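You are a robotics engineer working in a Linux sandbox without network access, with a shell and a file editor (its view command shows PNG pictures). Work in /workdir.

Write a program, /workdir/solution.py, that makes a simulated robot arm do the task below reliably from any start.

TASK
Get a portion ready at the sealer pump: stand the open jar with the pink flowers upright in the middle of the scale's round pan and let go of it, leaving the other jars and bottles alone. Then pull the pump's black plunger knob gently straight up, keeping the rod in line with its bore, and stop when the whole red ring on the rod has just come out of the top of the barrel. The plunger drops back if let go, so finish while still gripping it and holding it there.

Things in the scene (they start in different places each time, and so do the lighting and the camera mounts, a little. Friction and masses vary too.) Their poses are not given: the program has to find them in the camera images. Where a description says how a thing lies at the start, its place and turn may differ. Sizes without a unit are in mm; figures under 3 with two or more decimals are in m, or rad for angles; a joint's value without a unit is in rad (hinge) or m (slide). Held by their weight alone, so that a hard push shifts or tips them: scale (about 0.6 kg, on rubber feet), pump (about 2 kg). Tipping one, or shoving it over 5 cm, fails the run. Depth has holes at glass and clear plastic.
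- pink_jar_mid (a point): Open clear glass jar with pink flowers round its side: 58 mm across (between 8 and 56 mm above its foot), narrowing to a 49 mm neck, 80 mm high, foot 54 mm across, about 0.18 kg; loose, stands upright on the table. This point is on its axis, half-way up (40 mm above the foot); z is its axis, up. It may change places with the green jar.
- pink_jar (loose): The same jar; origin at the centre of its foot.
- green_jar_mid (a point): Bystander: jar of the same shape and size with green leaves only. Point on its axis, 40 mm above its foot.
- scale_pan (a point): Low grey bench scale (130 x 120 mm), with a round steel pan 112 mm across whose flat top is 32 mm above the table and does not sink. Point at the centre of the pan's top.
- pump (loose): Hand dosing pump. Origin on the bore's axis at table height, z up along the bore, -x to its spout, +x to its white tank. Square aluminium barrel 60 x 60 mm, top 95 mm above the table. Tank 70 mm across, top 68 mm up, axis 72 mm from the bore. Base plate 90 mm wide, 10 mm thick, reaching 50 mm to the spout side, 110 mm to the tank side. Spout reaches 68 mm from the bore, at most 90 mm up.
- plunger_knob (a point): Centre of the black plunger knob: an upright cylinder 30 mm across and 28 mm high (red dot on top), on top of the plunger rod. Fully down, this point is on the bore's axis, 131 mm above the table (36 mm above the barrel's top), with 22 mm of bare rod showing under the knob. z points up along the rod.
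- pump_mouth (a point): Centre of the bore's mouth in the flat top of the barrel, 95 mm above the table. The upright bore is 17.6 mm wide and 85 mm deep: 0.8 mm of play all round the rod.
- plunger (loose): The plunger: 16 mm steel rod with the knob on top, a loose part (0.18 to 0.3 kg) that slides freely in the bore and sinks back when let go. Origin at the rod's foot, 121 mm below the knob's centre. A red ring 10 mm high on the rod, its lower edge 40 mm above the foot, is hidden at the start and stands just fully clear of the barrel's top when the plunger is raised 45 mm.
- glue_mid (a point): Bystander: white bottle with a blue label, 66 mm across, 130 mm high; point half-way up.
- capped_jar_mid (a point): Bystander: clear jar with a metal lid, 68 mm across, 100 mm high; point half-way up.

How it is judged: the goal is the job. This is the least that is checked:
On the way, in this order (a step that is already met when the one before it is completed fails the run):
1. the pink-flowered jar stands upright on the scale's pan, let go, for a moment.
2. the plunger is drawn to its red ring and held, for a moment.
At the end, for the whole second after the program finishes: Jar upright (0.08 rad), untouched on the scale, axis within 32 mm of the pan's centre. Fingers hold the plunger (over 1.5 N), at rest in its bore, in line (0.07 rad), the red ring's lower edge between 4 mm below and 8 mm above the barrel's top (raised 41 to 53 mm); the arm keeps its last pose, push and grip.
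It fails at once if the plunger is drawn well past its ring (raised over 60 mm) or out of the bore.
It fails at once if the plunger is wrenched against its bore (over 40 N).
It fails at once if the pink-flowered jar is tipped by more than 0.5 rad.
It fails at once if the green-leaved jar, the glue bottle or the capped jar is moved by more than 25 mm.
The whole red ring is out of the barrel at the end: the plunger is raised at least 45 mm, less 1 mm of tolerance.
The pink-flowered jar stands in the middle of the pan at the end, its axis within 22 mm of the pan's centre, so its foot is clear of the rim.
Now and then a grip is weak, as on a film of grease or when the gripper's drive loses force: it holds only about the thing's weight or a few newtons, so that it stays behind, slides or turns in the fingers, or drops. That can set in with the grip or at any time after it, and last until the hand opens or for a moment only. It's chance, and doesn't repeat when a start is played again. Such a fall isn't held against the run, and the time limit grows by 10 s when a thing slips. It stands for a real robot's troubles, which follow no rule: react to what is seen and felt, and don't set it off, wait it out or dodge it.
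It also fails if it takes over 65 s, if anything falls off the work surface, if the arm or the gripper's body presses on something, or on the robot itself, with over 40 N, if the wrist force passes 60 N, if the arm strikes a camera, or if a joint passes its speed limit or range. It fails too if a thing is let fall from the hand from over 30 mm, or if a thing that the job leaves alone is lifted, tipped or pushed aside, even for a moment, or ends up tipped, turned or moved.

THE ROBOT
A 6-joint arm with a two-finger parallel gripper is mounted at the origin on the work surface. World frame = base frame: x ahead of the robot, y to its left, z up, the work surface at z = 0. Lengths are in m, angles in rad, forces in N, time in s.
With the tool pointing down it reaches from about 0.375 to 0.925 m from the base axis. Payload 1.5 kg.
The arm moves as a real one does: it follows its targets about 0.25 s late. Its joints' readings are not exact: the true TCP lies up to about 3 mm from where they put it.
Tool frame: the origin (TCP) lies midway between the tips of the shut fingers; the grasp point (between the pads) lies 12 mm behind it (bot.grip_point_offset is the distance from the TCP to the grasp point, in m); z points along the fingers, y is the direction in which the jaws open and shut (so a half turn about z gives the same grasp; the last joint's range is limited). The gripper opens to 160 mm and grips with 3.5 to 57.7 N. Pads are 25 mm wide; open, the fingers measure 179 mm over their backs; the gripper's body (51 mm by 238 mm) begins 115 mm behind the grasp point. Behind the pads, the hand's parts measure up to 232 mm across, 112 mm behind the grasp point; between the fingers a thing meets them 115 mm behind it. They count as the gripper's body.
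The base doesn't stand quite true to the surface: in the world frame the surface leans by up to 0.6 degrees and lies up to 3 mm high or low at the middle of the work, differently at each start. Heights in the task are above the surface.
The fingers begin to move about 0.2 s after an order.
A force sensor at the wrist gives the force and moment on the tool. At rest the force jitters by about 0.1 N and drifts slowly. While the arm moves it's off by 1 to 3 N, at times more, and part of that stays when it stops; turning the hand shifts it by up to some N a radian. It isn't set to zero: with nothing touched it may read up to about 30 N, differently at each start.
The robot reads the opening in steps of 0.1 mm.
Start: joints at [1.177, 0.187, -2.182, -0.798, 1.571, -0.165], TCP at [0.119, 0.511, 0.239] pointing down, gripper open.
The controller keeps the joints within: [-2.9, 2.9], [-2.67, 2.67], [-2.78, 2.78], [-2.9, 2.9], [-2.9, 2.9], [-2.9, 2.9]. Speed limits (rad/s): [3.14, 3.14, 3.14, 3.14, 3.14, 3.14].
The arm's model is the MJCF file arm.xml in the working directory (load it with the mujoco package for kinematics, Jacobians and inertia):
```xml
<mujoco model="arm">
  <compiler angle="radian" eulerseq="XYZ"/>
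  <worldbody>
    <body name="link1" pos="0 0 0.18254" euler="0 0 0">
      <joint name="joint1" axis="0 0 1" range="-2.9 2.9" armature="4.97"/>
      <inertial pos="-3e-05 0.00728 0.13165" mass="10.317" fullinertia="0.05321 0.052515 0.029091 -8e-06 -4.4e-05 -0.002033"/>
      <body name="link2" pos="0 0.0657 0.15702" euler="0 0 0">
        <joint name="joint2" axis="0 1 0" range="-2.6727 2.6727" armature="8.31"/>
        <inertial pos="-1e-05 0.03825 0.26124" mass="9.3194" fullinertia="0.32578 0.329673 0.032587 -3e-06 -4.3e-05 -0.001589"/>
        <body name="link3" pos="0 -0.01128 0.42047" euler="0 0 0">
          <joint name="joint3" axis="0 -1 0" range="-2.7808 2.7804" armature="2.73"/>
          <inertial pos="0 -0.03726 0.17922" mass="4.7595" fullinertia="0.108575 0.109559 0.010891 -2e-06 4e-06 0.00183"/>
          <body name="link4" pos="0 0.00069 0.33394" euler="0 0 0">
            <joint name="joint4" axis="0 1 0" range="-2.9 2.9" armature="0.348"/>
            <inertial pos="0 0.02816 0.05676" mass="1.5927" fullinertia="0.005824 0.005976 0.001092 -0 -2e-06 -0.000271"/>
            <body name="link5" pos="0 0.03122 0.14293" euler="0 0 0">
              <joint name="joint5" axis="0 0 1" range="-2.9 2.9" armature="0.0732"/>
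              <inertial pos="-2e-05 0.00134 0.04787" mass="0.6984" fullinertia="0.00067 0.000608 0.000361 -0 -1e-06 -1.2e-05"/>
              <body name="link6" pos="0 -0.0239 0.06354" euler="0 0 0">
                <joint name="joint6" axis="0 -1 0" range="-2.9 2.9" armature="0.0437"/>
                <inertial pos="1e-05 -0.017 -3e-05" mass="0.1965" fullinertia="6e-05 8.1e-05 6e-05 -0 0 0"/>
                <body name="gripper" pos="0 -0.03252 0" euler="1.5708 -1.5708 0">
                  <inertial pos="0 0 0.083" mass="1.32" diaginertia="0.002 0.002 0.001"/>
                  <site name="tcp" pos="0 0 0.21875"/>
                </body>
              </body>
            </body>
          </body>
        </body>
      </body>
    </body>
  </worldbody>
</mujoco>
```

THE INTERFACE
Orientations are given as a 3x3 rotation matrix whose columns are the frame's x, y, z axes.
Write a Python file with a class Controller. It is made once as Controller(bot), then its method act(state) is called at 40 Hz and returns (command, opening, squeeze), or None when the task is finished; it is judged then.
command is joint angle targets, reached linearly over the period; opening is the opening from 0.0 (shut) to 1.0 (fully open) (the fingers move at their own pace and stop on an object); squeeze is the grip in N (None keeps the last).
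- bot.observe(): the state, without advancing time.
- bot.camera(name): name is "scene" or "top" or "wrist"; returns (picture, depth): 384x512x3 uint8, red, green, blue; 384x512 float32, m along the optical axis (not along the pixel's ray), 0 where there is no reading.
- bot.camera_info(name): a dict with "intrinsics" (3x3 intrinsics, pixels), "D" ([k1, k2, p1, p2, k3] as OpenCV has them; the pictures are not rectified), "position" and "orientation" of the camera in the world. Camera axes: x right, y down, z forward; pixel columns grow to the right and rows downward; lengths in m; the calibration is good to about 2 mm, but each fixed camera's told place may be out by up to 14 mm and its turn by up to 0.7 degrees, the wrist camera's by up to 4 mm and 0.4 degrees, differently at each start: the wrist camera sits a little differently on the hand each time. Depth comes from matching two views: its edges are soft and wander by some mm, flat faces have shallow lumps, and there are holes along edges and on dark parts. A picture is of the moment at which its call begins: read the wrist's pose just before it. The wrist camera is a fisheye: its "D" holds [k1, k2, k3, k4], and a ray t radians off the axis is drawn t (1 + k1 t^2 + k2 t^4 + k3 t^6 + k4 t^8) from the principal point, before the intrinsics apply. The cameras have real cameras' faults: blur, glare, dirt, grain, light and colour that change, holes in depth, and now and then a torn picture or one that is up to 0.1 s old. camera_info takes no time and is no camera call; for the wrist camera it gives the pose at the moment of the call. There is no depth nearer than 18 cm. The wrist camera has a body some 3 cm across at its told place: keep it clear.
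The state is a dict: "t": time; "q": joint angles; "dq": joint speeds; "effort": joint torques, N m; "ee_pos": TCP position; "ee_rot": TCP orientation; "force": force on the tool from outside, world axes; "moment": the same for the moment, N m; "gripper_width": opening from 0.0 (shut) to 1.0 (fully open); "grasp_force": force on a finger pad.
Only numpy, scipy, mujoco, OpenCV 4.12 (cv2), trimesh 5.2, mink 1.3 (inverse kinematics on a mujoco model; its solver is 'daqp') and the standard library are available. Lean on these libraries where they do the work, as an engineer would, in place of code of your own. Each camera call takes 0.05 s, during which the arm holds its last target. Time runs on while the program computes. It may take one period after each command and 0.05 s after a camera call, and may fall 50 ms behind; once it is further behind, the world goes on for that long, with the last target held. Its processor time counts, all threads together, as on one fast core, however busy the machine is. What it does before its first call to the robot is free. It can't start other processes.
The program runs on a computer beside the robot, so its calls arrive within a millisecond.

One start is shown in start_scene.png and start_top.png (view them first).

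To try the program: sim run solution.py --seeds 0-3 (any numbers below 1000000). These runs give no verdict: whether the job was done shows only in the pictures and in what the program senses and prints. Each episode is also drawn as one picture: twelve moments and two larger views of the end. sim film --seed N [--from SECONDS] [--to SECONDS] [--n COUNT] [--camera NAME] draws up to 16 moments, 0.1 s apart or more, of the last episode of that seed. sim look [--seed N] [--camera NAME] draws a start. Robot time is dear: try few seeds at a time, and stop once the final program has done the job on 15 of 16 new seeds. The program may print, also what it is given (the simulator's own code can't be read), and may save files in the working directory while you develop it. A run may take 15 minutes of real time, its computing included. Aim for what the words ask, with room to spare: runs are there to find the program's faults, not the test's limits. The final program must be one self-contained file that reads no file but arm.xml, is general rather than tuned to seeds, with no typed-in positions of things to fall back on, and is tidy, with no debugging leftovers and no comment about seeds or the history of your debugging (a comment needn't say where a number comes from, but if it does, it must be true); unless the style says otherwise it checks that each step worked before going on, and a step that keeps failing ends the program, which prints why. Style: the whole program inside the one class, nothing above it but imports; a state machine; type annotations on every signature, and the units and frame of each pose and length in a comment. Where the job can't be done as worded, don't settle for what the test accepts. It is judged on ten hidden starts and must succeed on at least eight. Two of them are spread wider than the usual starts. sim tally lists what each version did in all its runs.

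View /workdir/start_scene.png

View /workdir/start_top.png

```bash
cd /workdir; ls -la; cat arm.xml | head -5; sim --help; sim run --help; sim look --help; sim film --help; nproc; python -V
```

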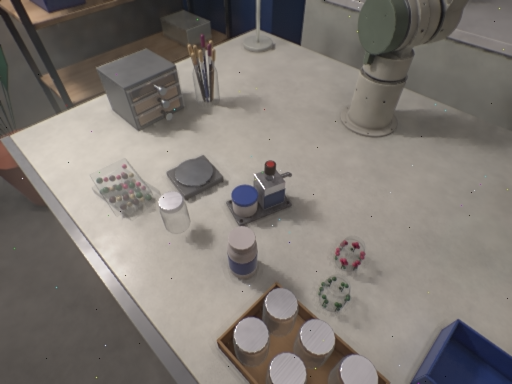

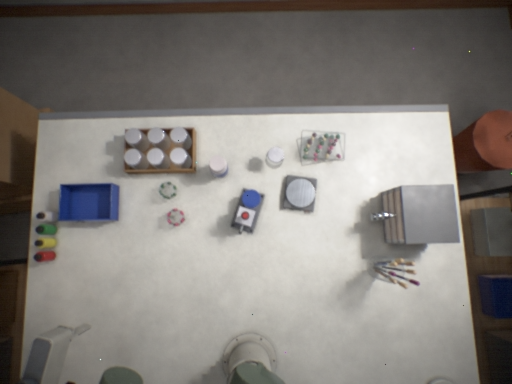

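```text
total 428
drwxr-xr-x  3 agent agent   4096 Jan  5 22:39 .
drwxr-xr-x 23 root  root    4096 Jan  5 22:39 ..
-rw-r--r--  1 agent agent   2090 Jan  1  1970 arm.xml
drwxr-xr-x  2 agent agent   4096 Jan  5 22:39 pics
-rw-r--r--  1 agent agent 210135 Jan  1  1970 start_scene.png
-rw-r--r--  1 agent agent 205299 Jan  1  1970 start_top.png
<mujoco model="arm">
  <compiler angle="radian" eulerseq="XYZ"/>
  <worldbody>
    <body name="link1" pos="0 0 0.18254" euler="0 0 0">
      <joint name="joint1" axis="0 0 1" range="-2.9 2.9" armature="4.97"/>
usage: sim [-h] {run,look,film,tally} ...

positional arguments:
  {run,look,film,tally}

options:
  -h, --help            show this help message and exit
usage: sim run [-h] [--seeds SEEDS] [--film] program

positional arguments:
  program

options:
  -h, --help     show this help message and exit
  --seeds SEEDS
  --film
usage: sim look [-h] [--seed SEED] [--camera CAMERA]

options:
  -h, --help       show this help message and exit
  --seed SEED
  --camera CAMERA
usage: sim film [-h] [--seed SEED] [--from START] [--to STOP] [--n N]
                [--camera CAMERA]

options:
  -h, --help       show this help message and exit
  --seed SEED
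  --from START
  --to STOP
  --n N
  --camera CAMERA
4
Python 3.13.15
```

```bash
cd /workdir; ls -la . pics; sim tally; for s in 0 1 2 3 4 5; do sim look --seed $s --camera top; done; sim look --seed 0 --camera wrist; ls pics
```

```text
.:
total 428
drwxr-xr-x  3 agent agent   4096 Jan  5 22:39 .
drwxr-xr-x 23 root  root    4096 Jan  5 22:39 ..
-rw-r--r--  1 agent agent   2090 Jan  1  1970 arm.xml
drwxr-xr-x  2 agent agent   4096 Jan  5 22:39 pics
-rw-r--r--  1 agent agent 210135 Jan  1  1970 start_scene.png
-rw-r--r--  1 agent agent 205299 Jan  1  1970 start_top.png

pics:
total 8
drwxr-xr-x 2 agent agent 4096 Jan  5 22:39 .
drwxr-xr-x 3 agent agent 4096 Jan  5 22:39 ..
no runs yet
picture: /workdir/pics/look_1.png
picture: /workdir/pics/look_2.png
picture: /workdir/pics/look_3.png
picture: /workdir/pics/look_4.png
picture: /workdir/pics/look_5.png
picture: /workdir/pics/look_6.png
picture: /workdir/pics/look_7.png
look_1.png
look_2.png
look_3.png
look_4.png
look_5.png
look_6.png
look_7.png
```

```bash
cd /workdir; python -c "
import cv2,numpy as np
im=[cv2.imread(f'pics/look_{i}.png') for i in range(1,8)]
print([i.shape for i in im])
cv2.imwrite('pics/m.png',np.vstack([np.hstack(im[0:3]),np.hstack(im[3:6])]))"
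```

View /workdir/pics/m.png

View /workdir/pics/look_7.png

```text
[(384, 512, 3), (384, 512, 3), (384, 512, 3), (384, 512, 3), (384, 512, 3), (384, 512, 3), (384, 512, 3)]
```

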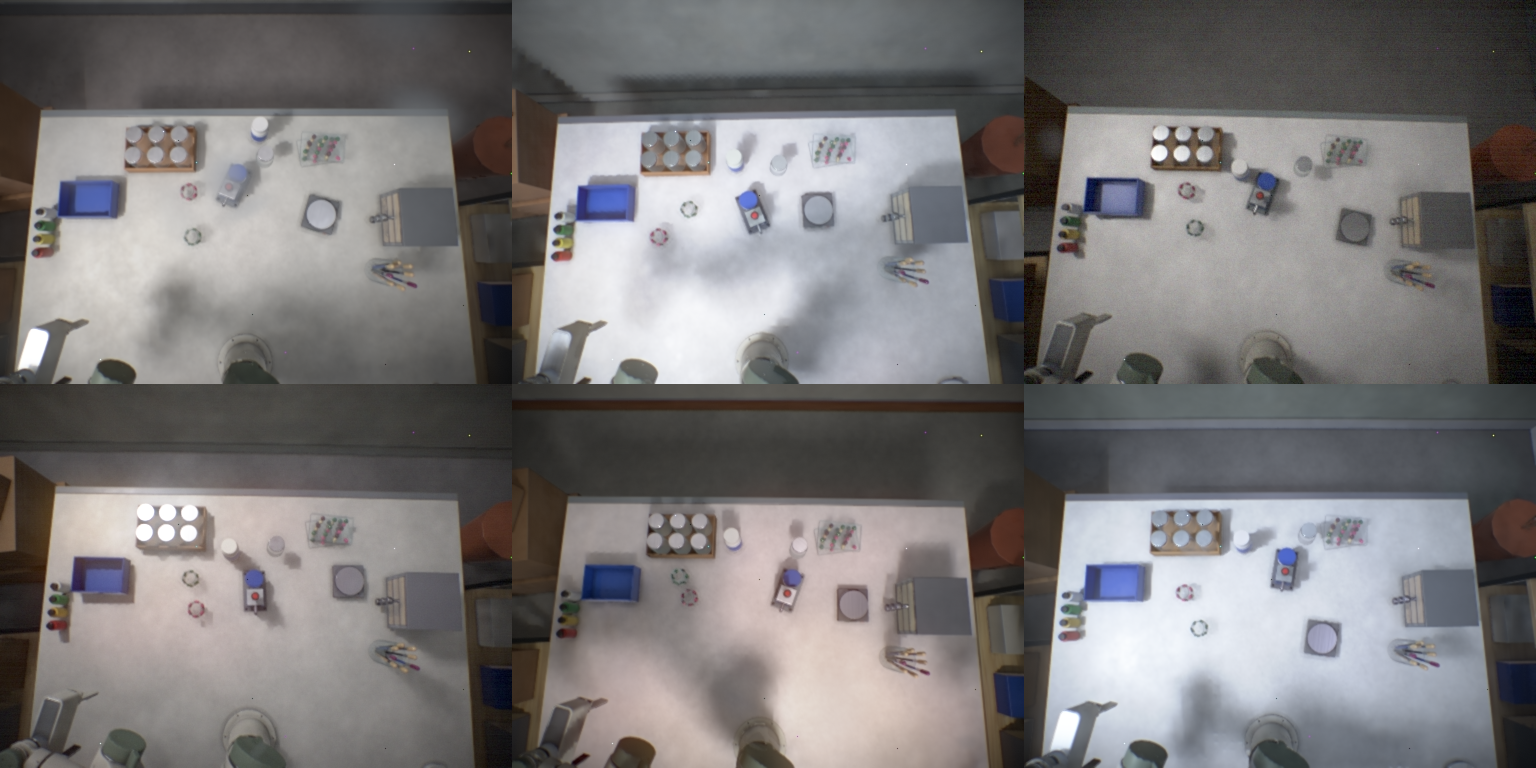

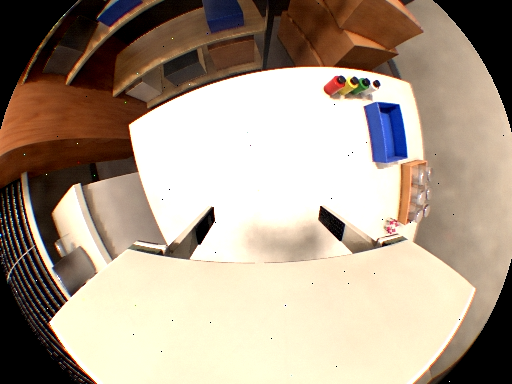

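```bash
cd /workdir; mkdir -p data; cat > probe.py <<'E'
import numpy as np, pickle, time, os
class Controller:
    def __init__(s,bot):
        s.bot=bot
    def act(s,st):
        np.set_printoptions(precision=4,suppress=True)
        d={'st':st}
        for n in ('top','scene','wrist'):
            d[n]=[(s.bot.camera_info(n),)+tuple(s.bot.camera(n)) for k in range(3)]
        k=len(os.listdir('data'))
        name=f'data/p_{time.time():.3f}.pkl'
        pickle.dump(d,open(name,'wb'))
        print(name, st, s.bot.grip_point_offset, [a for a in dir(s.bot) if a[0]!='_'])
        for n in ('top','scene','wrist'): print(n,d[n][0][0])
        i=d['wrist'][0][0]; R=np.array(st['ee_rot'])
        print(R.T@(np.array(i['position'])-st['ee_pos']),R.T@np.array(i['orientation']))
        return None
E
time sim run probe.py --seeds 0-1; ls data
```

```text
seed 0: ran (1.75 s)
  peaks (forces smoothed over 0.04 s; joint_speed as a share of its limit): {'wrist_N': 0.43, 'joint_speed': 0.0}
  printed:
    data/p_1799215701.884.pkl {'t': 0.0, 'q': array([ 1.1768,  0.1924, -2.1895, -0.7919,  1.5709, -0.1652]), 'dq': array([ 0.0003, -0.0011,  0.0001, -0.002 , -0.0024,  0.    ]), 'effort': array([  0.0017, -31.9554,  19.4027,  -5.081 ,  -0.0114,   0.0023]), 'ee_pos': array([0.1166, 0.5055, 0.2311]), 'ee_rot': array([[ 0.2267,  0.9739, -0.0074],
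           [ 0.9738, -0.2268, -0.0177],
           [-0.0189, -0.0032, -0.9998]]), 'force': array([  3.433 ,   6.6456, -11.1345]), 'moment': array([ 0.1801, -0.213 , -0.0709]), 'grasp_force': 0.0, 'gripper_width': 0.9996249062265568} 0.0115 ['PlanningError', 'camera', 'camera_info', 'grip_point_offset', 'observe']
    top {'intrinsics': array([[314.928,   0.   , 248.756],
           [  0.   , 314.112, 193.3  ],
           [  0.   ,   0.   ,   1.   ]]), 'D': array([-0.0514,  0.0538, -0.0002,  0.0007, -0.0175]), 'position': array([ 0.4494, -0.0194,  1.2352]), 'orientation': array([[-0.013 , -0.9886,  0.1497],
           [-0.9999,  0.0135,  0.0023],
           [-0.0043, -0.1497, -0.9887]])}
    scene {'intrinsics': array([[314.928,   0.   , 248.756],
           [  0.   , 314.112, 193.3  ],
           [  0.   ,   0.   ,   1.   ]]), 'D': array([-0.0514,  0.0538, -0.0002,  0.0007, -0.0175]), 'position': array([0.9571, 0.3609, 0.7175]), 'orientation': array([[-0.7267,  0.5215, -0.4472],
           [ 0.6868,  0.5683, -0.4532],
           [ 0.0178, -0.6364, -0.7711]])}
    wrist {'intrinsics': array([[142.9867,   0.    , 254.7107],
           [  0.    , 142.9867, 194.2627],
           [  0.    ,   0.    ,   1.    ]]), 'D': array([ 0.0731, -0.0283,  0.003 , -0.0004]), 'position': array([0.118 , 0.5858, 0.4293]), 'orientation': array([[ 0.9741, -0.2175, -0.0621],
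           [-0.2261, -0.9417, -0.2492],
           [-0.0043,  0.2568, -0.9664]])}
    [ 0.0748 -0.0175 -0.1996] [[ 0.0007 -0.9711 -0.2385]
     [ 1.      0.001  -0.0009]
     [ 0.0011 -0.2385  0.9711]]
seed 1: ran (1.75 s)
  peaks (forces smoothed over 0.04 s; joint_speed as a share of its limit): {'wrist_N': 0.03, 'joint_speed': 0.0}
  printed:
    data/p_1799215702.193.pkl {'t': 0.0, 'q': array([ 1.1769,  0.1925, -2.1816, -0.7919,  1.5709, -0.1652]), 'dq': array([-0.0004,  0.0003, -0.0005, -0.0008,  0.001 ,  0.0011]), 'effort': array([ -0.2812, -31.8954,  21.616 ,  -4.9769,  -0.0167,   0.0088]), 'ee_pos': array([0.1182, 0.5093, 0.2345]), 'ee_rot': array([[ 0.2267,  0.974 , -0.0045],
           [ 0.9739, -0.2267, -0.0104],
           [-0.0112, -0.002 , -0.9999]]), 'force': array([ 1.0028, -6.3017, -2.8703]), 'moment': array([-0.0681,  0.023 , -0.0651]), 'grasp_force': 0.0, 'gripper_width': 0.9996249062265568} 0.0115 ['PlanningError', 'camera', 'camera_info', 'grip_point_offset', 'observe']
    top {'intrinsics': array([[314.928,   0.   , 248.756],
           [  0.   , 314.112, 193.3  ],
           [  0.   ,   0.   ,   1.   ]]), 'D': array([-0.0514,  0.0538, -0.0002,  0.0007, -0.0175]), 'position': array([0.4321, 0.0017, 1.2486]), 'orientation': array([[-0.0197, -0.9883,  0.1511],
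           [-0.9998,  0.0208,  0.0054],
           [-0.0085, -0.151 , -0.9885]])}
    scene {'intrinsics': array([[314.928,   0.   , 248.756],
           [  0.   , 314.112, 193.3  ],
           [  0.   ,   0.   ,   1.   ]]), 'D': array([-0.0514,  0.0538, -0.0002,  0.0007, -0.0175]), 'position': array([0.9687, 0.3462, 0.6636]), 'orientation': array([[-0.6955,  0.5417, -0.472 ],
           [ 0.7184,  0.5358, -0.4436],
           [ 0.0126, -0.6476, -0.7619]])}
    wrist {'intrinsics': array([[142.9867,   0.    , 254.7107],
           [  0.    , 142.9867, 194.2627],
           [  0.    ,   0.    ,   1.    ]]), 'D': array([ 0.0731, -0.0283,  0.003 , -0.0004]), 'position': array([0.119 , 0.5882, 0.4334]), 'orientation': array([[ 0.9741, -0.2182, -0.0591],
           [-0.226 , -0.9436, -0.2418],
           [-0.003 ,  0.2489, -0.9685]])}
    [ 0.0748 -0.0175 -0.1998] [[ 0.0007 -0.9712 -0.2381]
     [ 1.      0.001  -0.0008]
     [ 0.001  -0.2381  0.9712]]
2 run
p_1799215701.884.pkl
p_1799215702.193.pkl

real	0m5.370s
user	0m0.018s
sys	0m0.017s
```

```bash
cd /workdir; cat > lib.py <<'E'
import numpy as np, cv2, pickle, glob
np.set_printoptions(precision=4,suppress=True,linewidth=160)
def rays(info):
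    u,v=np.meshgrid(np.arange(512.),np.arange(384.)); p=np.stack([u,v],-1).reshape(-1,1,2)
    K=np.array(info['intrinsics']);D=np.array(info['D'])
    if len(D)==4: n=cv2.fisheye.undistortPoints(p,K,D)
    else: n=cv2.undistortPoints(p,K,D)
    return np.concatenate([n.reshape(384,512,2),np.ones((384,512,1))],-1)
def cloud(info,d):
    return (rays(info)*d[...,None])@np.array(info['orientation']).T+info['position']
def hv(info,d,lo=-.02,hi=.16):
    z=cloud(info,d)[...,2]
    c=cv2.applyColorMap(np.clip((z-lo)/(hi-lo)*255,0,255).astype('u1'),cv2.COLORMAP_TURBO); c[d==0]=0
    return c
E
python -c "
from lib import *
rows=[]
d=pickle.load(open(sorted(glob.glob('data/p_*'))[0],'rb'))
for n,sl in (('top',np.s_[100:292,130:386]),('scene',np.s_[130:322,140:396])):
    i,im,de=d[n][0]
    rows.append(np.hstack([cv2.resize(x[sl],None,fx=3,fy=3,interpolation=0) for x in (im[...,::-1],hv(i,de))]))
cv2.imwrite('pics/m.png',np.vstack(rows))"
```

View /workdir/pics/m.png

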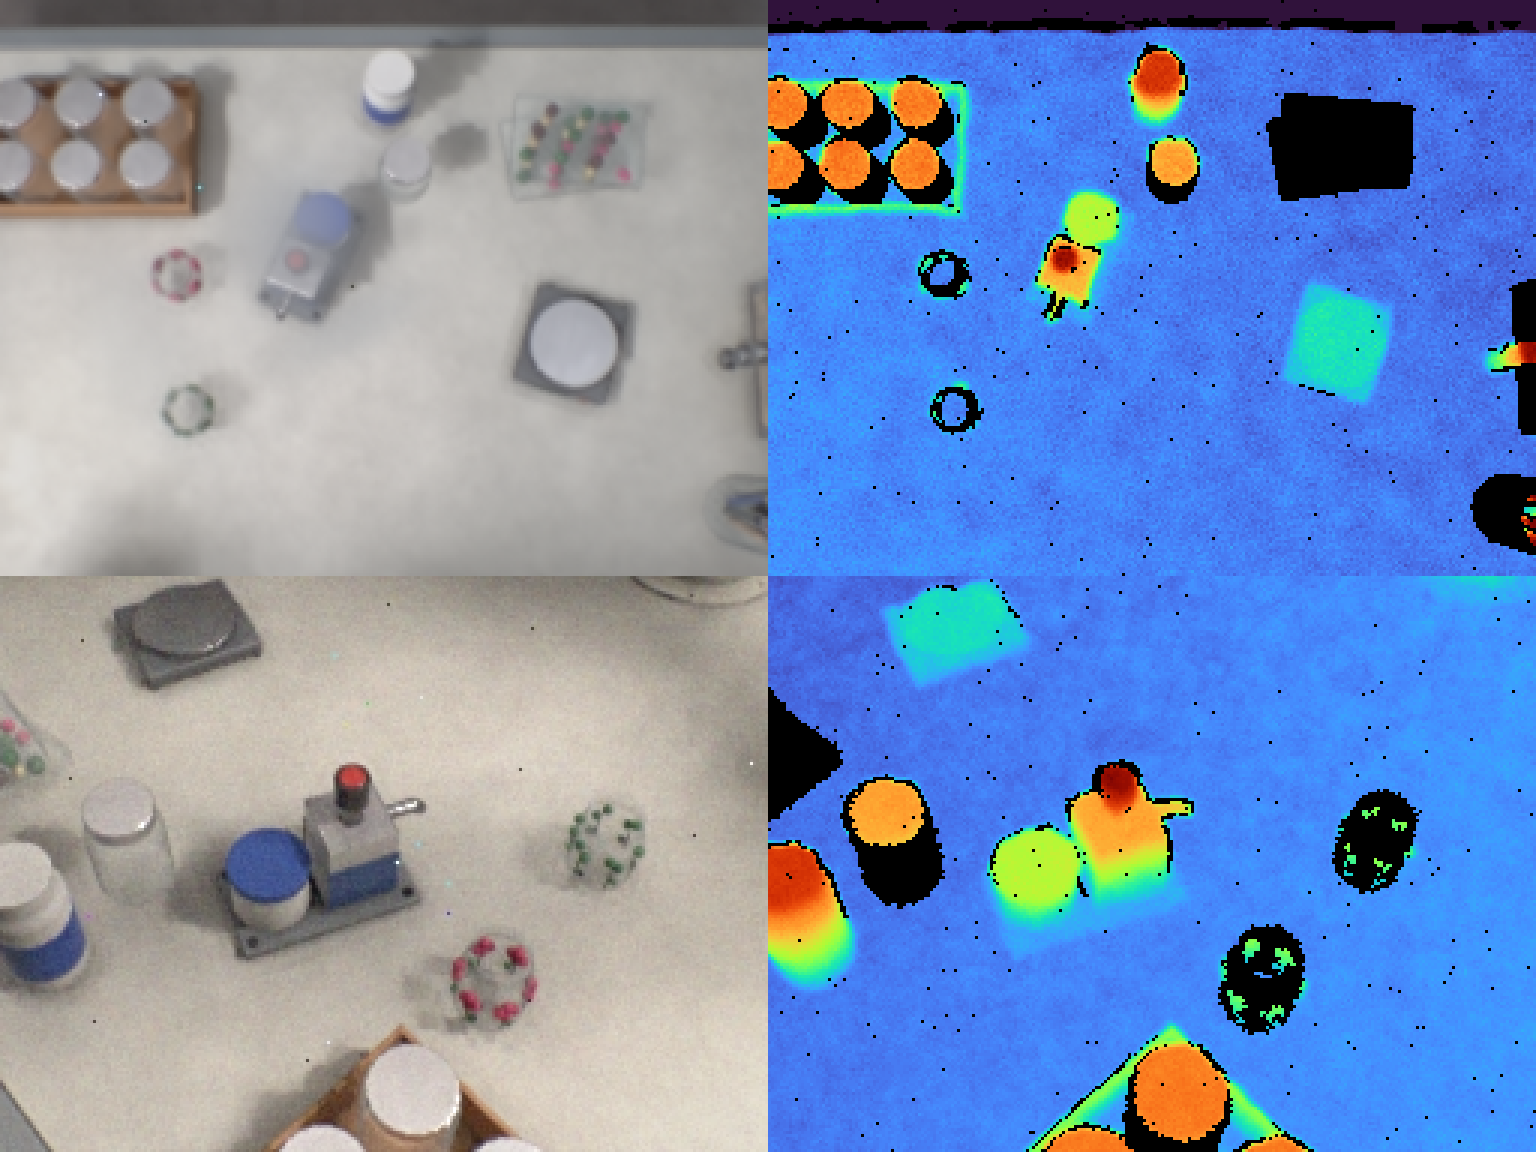

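```bash
cd /workdir; sed -i '/print(/d' probe.py; sim run probe.py --seeds 2-13 | grep -c ran; python -c "
from lib import *
fs=sorted(glob.glob('data/p_*'));print(len(fs))
T=[];S=[]
for f in fs[2:]:
    d=pickle.load(open(f,'rb'))
    i,im,de=d['top'][0]; sl=np.s_[95:310,95:445]
    T.append(np.hstack([im[...,::-1][sl],hv(i,de,hi=.25)[sl]]))
    S.append(d['scene'][0][1][...,::-1])
cv2.imwrite('pics/m.png',np.vstack([np.hstack(T[k:k+2]) for k in range(0,12,2)]))
cv2.imwrite('pics/m2.png',np.vstack([np.hstack(S[k:k+3]) for k in range(0,12,3)]))"
```

View /workdir/pics/m.png

View /workdir/pics/m2.png

```text
12
14
```

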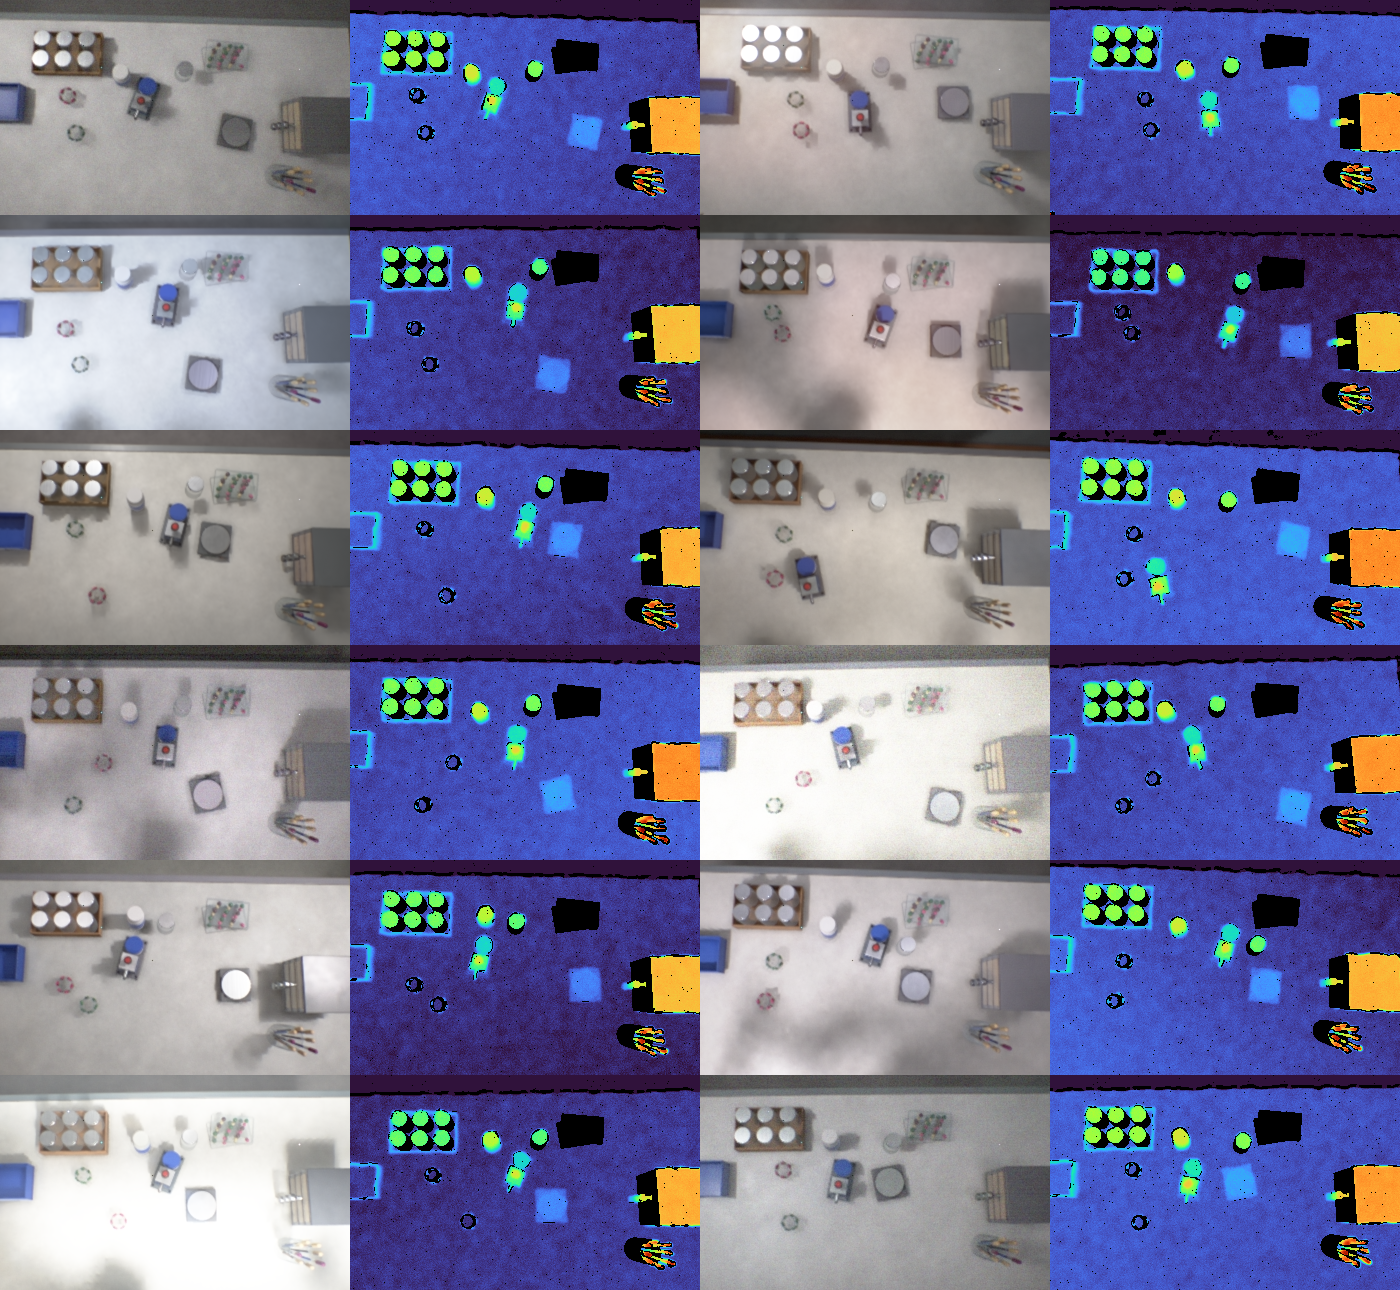

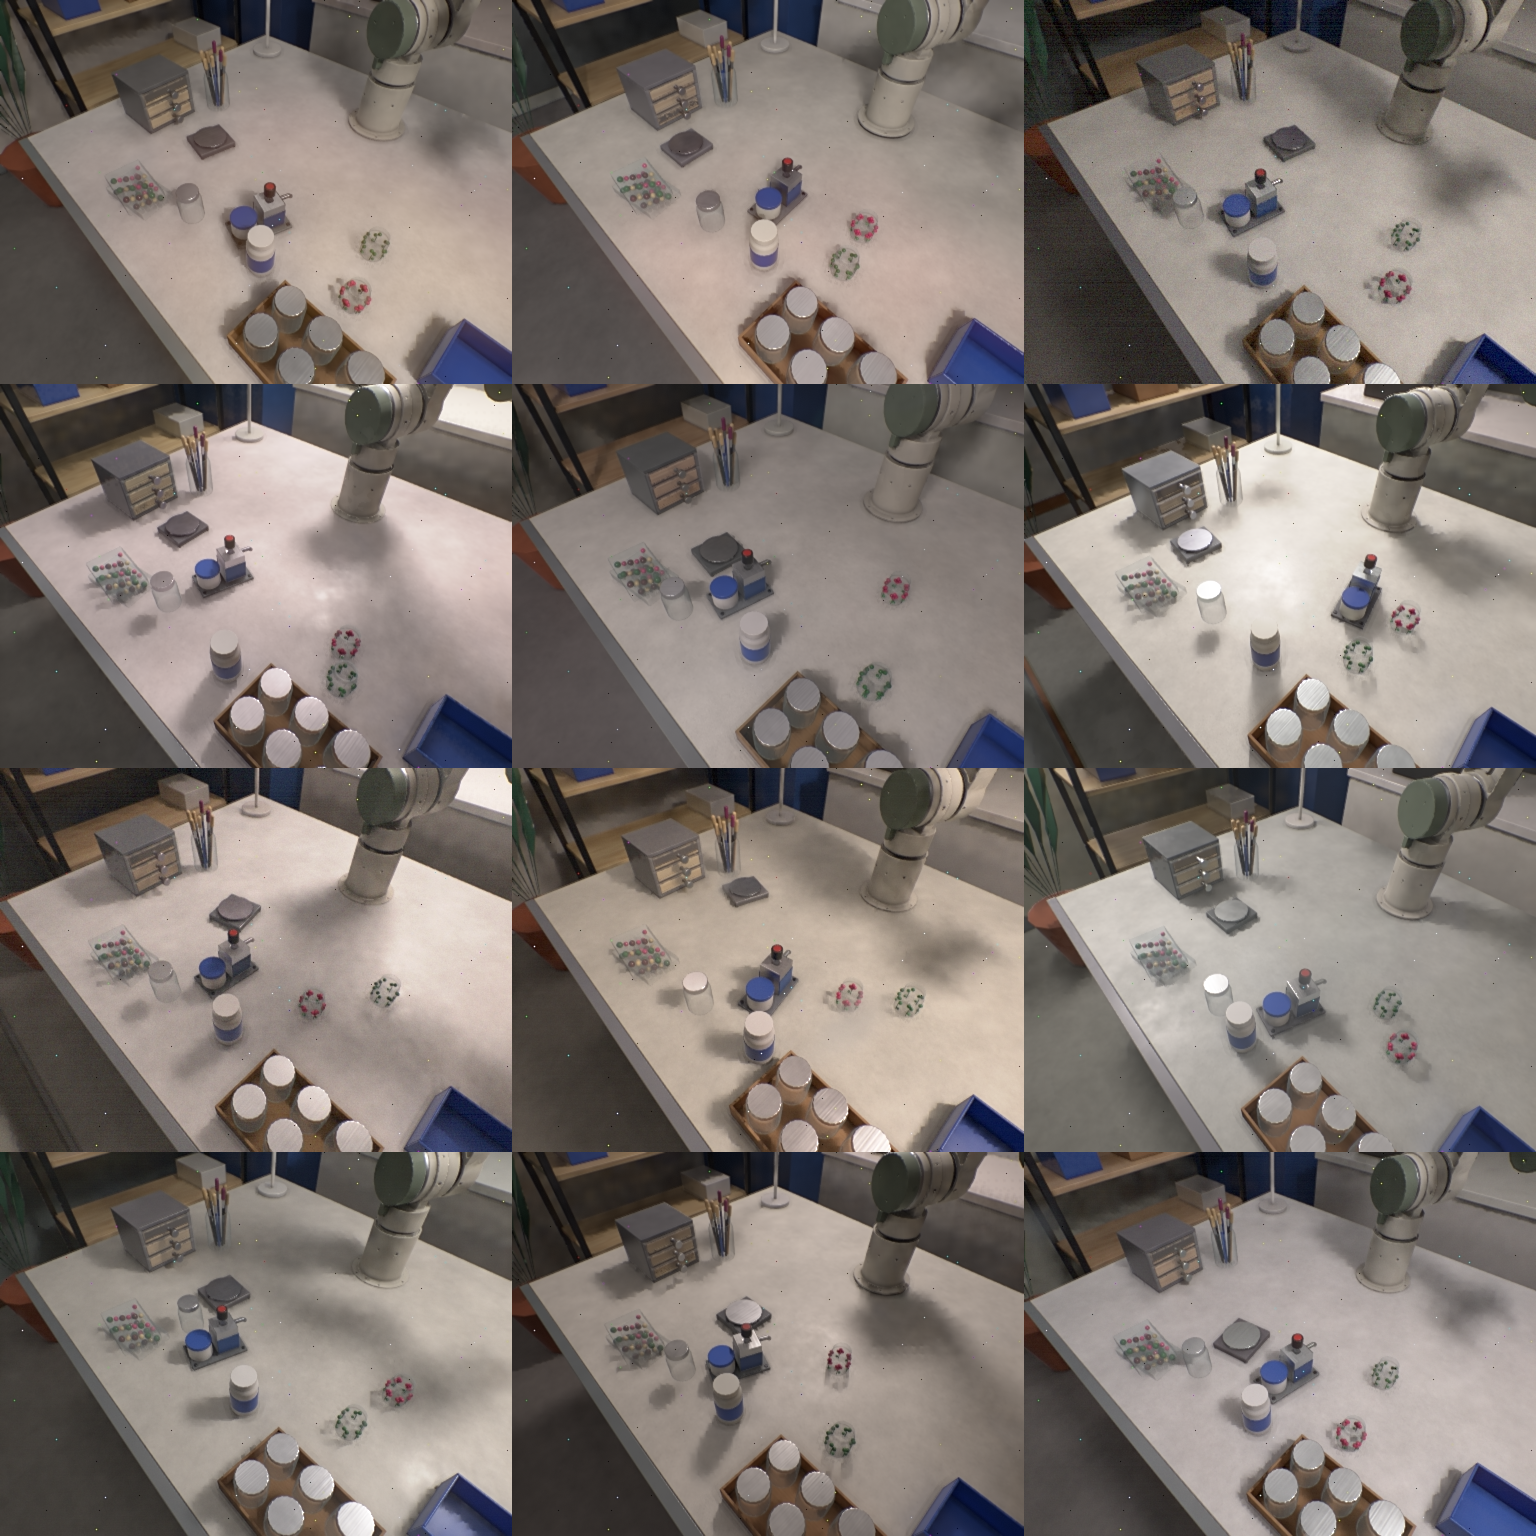

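```bash
cd /workdir; cat > base.py <<'E'
from types import SimpleNamespace
from typing import Any, Generator, Optional

import cv2
import mink
import mujoco
import numpy as np
from scipy import ndimage, optimize


class Base:
    DT = 0.025
    CELL = 0.004
    CORNER = np.array([0.2, -0.7])
    SHAPE = (200, 350)

    def __init__(self, bot):
        cv2.setNumThreads(1)
        model = mujoco.MjModel.from_xml_path("arm.xml")
        self.arm = mink.Configuration(model)
        self.task = mink.FrameTask("tcp", "site", position_cost=1.0, orientation_cost=0.3)
        self.limits = [mink.ConfigurationLimit(model)]
        self.grid = self.CORNER + self.CELL * np.moveaxis(np.indices(self.SHAPE), 0, -1)
        r = np.linalg.norm(self.grid, axis=-1)
        self.in_reach = (r > 0.33) & (r < 0.93)
        self.bot = bot
        self.rays = {}

    def snap(self, name, frames=3):
        info = self.bot.camera_info(name)
        shots = [self.bot.camera(name) for _ in range(frames)]
        K, D = np.array(info["intrinsics"], float), np.array(info["D"], float)
        if name not in self.rays:
            px = np.indices((384, 512), float)[::-1].reshape(2, -1).T[:, None].copy()
            un = (cv2.fisheye if name == "wrist" else cv2).undistortPoints(px, K, D)
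            self.rays[name] = np.dstack([un.reshape(384, 512, 2).clip(-9, 9), np.ones((384, 512))]).astype(np.float32)
        rgb = np.sort([s[0] for s in shots], axis=0)[frames // 2]
        depth = np.sort([s[1] for s in shots], axis=0)[frames // 2]
        pos, rot = np.array(info["position"]), np.array(info["orientation"])
        rays = self.rays[name] @ rot.T.astype(np.float32)
        return SimpleNamespace(name=name, K=K, D=D, pos=pos, rot=rot, rgb=rgb.astype(np.float32), depth=depth, rays=rays,
                               xyz=pos + rays * depth[..., None], seen=depth > 0)

    def project(self, v, pts):
        cam = ((pts.reshape(-1, 3) - v.pos) @ v.rot)
        x, y = cam[:, 0] / cam[:, 2], cam[:, 1] / cam[:, 2]
        if v.name == "wrist":
            px = cv2.fisheye.distortPoints(np.stack([x, y], -1)[:, None], v.K, v.D)
        else:
            px = cv2.projectPoints(cam, np.zeros(3), np.zeros(3), v.K, v.D)[0]
        return px.reshape(*pts.shape[:-1], 2).astype(np.float32)

    def plane(self, pts):
        A = np.c_[pts[:, :2], np.ones(len(pts))]
        c = np.array([0, 0, np.median(pts[:, 2])])
        for band in (0.02, 0.008, 0.005, 0.004):
            k = abs(A @ c - pts[:, 2]) < band
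            c = np.linalg.lstsq(A[k], pts[k, 2], rcond=None)[0]
        return c

    def level(self, v):
        p = v.xyz[::3, ::3][v.seen[::3, ::3]]
        r = np.hypot(p[:, 0], p[:, 1])
        v.plane = self.plane(p[(r > .3) & (r < .9) & (p[:, 0] > .2) & (abs(p[:, 2]) < .05)])
        v.height = v.xyz[..., 2] - v.xyz[..., :2] @ v.plane[:2] - v.plane[2]

    def ring(self, img, r0, r1):
        n = int(r1 / self.CELL) + 1
        r = self.CELL * np.hypot(*np.mgrid[-n:n + 1, -n:n + 1])
        k = ((r >= r0) & (r <= r1)).astype(np.float32)
        return cv2.filter2D(img.astype(np.float32), -1, k / k.sum())

    def ortho(self, v, img, h):
        px = self.project(v, np.dstack([self.grid, self.grid @ v.plane[:2] + v.plane[2] + h]))
        return cv2.remap(img.astype(np.float32), px, None, cv2.INTER_LINEAR)

    def hmap(self, v):
        ij = np.rint((v.xyz[v.seen][:, :2] - self.CORNER) / self.CELL).astype(int)
        ok = ((ij >= 0) & (ij < self.SHAPE)).all(1)
        H = np.full(self.SHAPE, -1.0, np.float32)
        np.maximum.at(H, tuple(ij[ok].T), v.height[v.seen][ok].astype(np.float32))
        return np.where(H > -1, H, cv2.dilate(H, np.ones((3, 3))))

    def red(self, v):
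        r, g = v.rgb[..., 0], v.rgb[..., 1]
        t = v.seen & (abs(v.height) < .005)
        x = (r - g) / (r + g + 20)
        return x - np.median(x[t])

    def peak(self, s):
        s = np.where(self.in_reach, s, -9)
        k = np.unravel_index(np.argmax(s), s.shape)
        far = np.linalg.norm(self.grid - self.grid[k], axis=-1) > .05
        return self.grid[k], round(float(s[k]), 3), round(float(s[far].max()), 3)

    def coarse(self):
        v = self.snap("top"); self.level(v)
        H = self.hmap(v)
        scale = self.peak(self.ring(abs(H - .029) < .011, 0, .058) - self.ring(H > .015, .095, .105) - .5 * self.ring(H < .012, .058, .075))
        knob = self.peak(self.ring(abs(H - .14) < .018, 0, .011) * self.ring(abs(H - .098) < .014, .021, .03) * (1 - self.ring(H > .085, .048, .056)))
        o = self.ortho(v, np.dstack([~v.seen, self.red(v)]), .04)
        glass = self.ring(o[..., 0], .02, .032) - self.ring(o[..., 0], .044, .056)
        pink = self.ring(o[..., 1], .022, .034)
        jar = self.peak(glass.clip(0) * pink.clip(0) * 10)
        green = self.peak(glass * (np.linalg.norm(self.grid - jar[0], axis=-1) > .05) * (self.ring(H > .085, 0, .02) < .3))
        return scale, knob, jar, green, H, v
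E
cat >> lib.py <<'E'
class Fake:
    grip_point_offset=.0115
    def __init__(s,f): s.d=pickle.load(open(f,'rb')); s.k=0
    def camera_info(s,n): return s.d[n][0][0]
    def camera(s,n): s.k+=1; return s.d[n][s.k%3][1:]
    def observe(s): return s.d['st']
E
python -c "
from lib import *; from base import *; import time
for f in sorted(glob.glob('data/p_*')):
    b=Base(Fake(f)); t=time.process_time(); r=b.coarse(); print(*r[:4],r[5].plane,round(time.process_time()-t,2))
" | sed 's/array//g'
```

```text
(([ 0.548, -0.292]), 0.844, 0.147) (([0.644, 0.056]), 0.904, 0.364) (([0.64 , 0.216]), 0.458, 0.272) (([0.468, 0.2  ]), 0.71, 0.514) [-0.0032  0.0079  0.0107] 0.12
(([ 0.552, -0.216]), 0.862, 0.113) (([0.524, 0.032]), 0.795, 0.239) (([0.456, 0.404]), 0.544, 0.239) (([0.564, 0.292]), 0.741, 0.516) [-0.0113  0.01    0.0046] 0.11
(([ 0.512, -0.34 ]), 0.844, 0.128) (([0.616, 0.036]), 0.886, 0.335) (([0.64 , 0.324]), 0.563, 0.19) (([0.496, 0.288]), 0.744, 0.525) [ 0.007   0.0095 -0.001 ] 0.1
(([ 0.604, -0.388]), 0.894, 0.12) (([ 0.524, -0.02 ]), 0.841, 0.227) (([0.48 , 0.208]), 0.708, 0.119) (([0.6  , 0.236]), 0.761, 0.521) [ 0.0078 -0.0046 -0.0024] 0.1
(([ 0.376, -0.196]), 0.853, 0.155) (([ 0.624, -0.056]), 0.921, 0.261) (([0.564, 0.328]), 0.471, 0.2) (([0.428, 0.272]), 0.722, 0.52) [-0.0008  0.0092 -0.0055] 0.09
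(([ 0.52 , -0.356]), 0.838, 0.126) (([ 0.552, -0.088]), 0.818, 0.326) (([0.544, 0.288]), 0.383, 0.119) (([0.632, 0.336]), 0.756, 0.523) [-0.0085 -0.0002 -0.0083] 0.09
(([ 0.592, -0.232]), 0.826, 0.138) (([ 0.62 , -0.068]), 0.92, 0.124) (([0.36 , 0.216]), 0.538, 0.244) (([0.612, 0.32 ]), 0.756, 0.522) [ 0.0133  0.0072 -0.0082] 0.09
(([ 0.592, -0.384]), 0.858, 0.135) (([0.408, 0.132]), 0.894, 0.409) (([0.424, 0.268]), 0.6, 0.15) (([0.596, 0.24 ]), 0.752, 0.519) [-0.0038 -0.0012  0.0094] 0.1
(([ 0.436, -0.228]), 0.805, 0.133) (([ 0.592, -0.06 ]), 0.927, 0.375) (([0.552, 0.176]), 0.405, 0.123) (([0.388, 0.284]), 0.789, 0.524) [-0.0053 -0.0067  0.0056] 0.1
(([ 0.388, -0.344]), 0.825, 0.112) (([0.604, 0.024]), 0.875, 0.307) (([0.508, 0.196]), 0.408, 0.251) (([0.412, 0.308]), 0.726, 0.53) [-0.0042 -0.0046  0.0047] 0.11
(([ 0.528, -0.328]), 0.872, 0.16) (([0.604, 0.088]), 0.932, 0.254) (([0.52 , 0.336]), 0.614, 0.188) (([0.448, 0.244]), 0.736, 0.519) [ 0.0116  0.0025 -0.0153] 0.1
(([ 0.5 , -0.26]), 0.814, 0.088) (([ 0.632, -0.096]), 0.909, 0.295) (([0.428, 0.32 ]), 0.597, 0.153) (([0.584, 0.296]), 0.72, 0.523) [-0.0095  0.0129  0.0073] 0.1
(([ 0.488, -0.18 ]), 0.843, 0.17) (([ 0.6  , -0.036]), 0.966, 0.298) (([0.428, 0.148]), 0.177, 0.142) (([0.608, 0.292]), 0.76, 0.521) [-0.0033 -0.0045 -0.0052] 0.1
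(([ 0.592, -0.136]), 0.833, 0.105) (([0.576, 0.06 ]), 0.955, 0.268) (([0.648, 0.284]), 0.396, 0.198) (([0.444, 0.256]), 0.732, 0.534) [0.0034 0.0055 0.0038] 0.09
```

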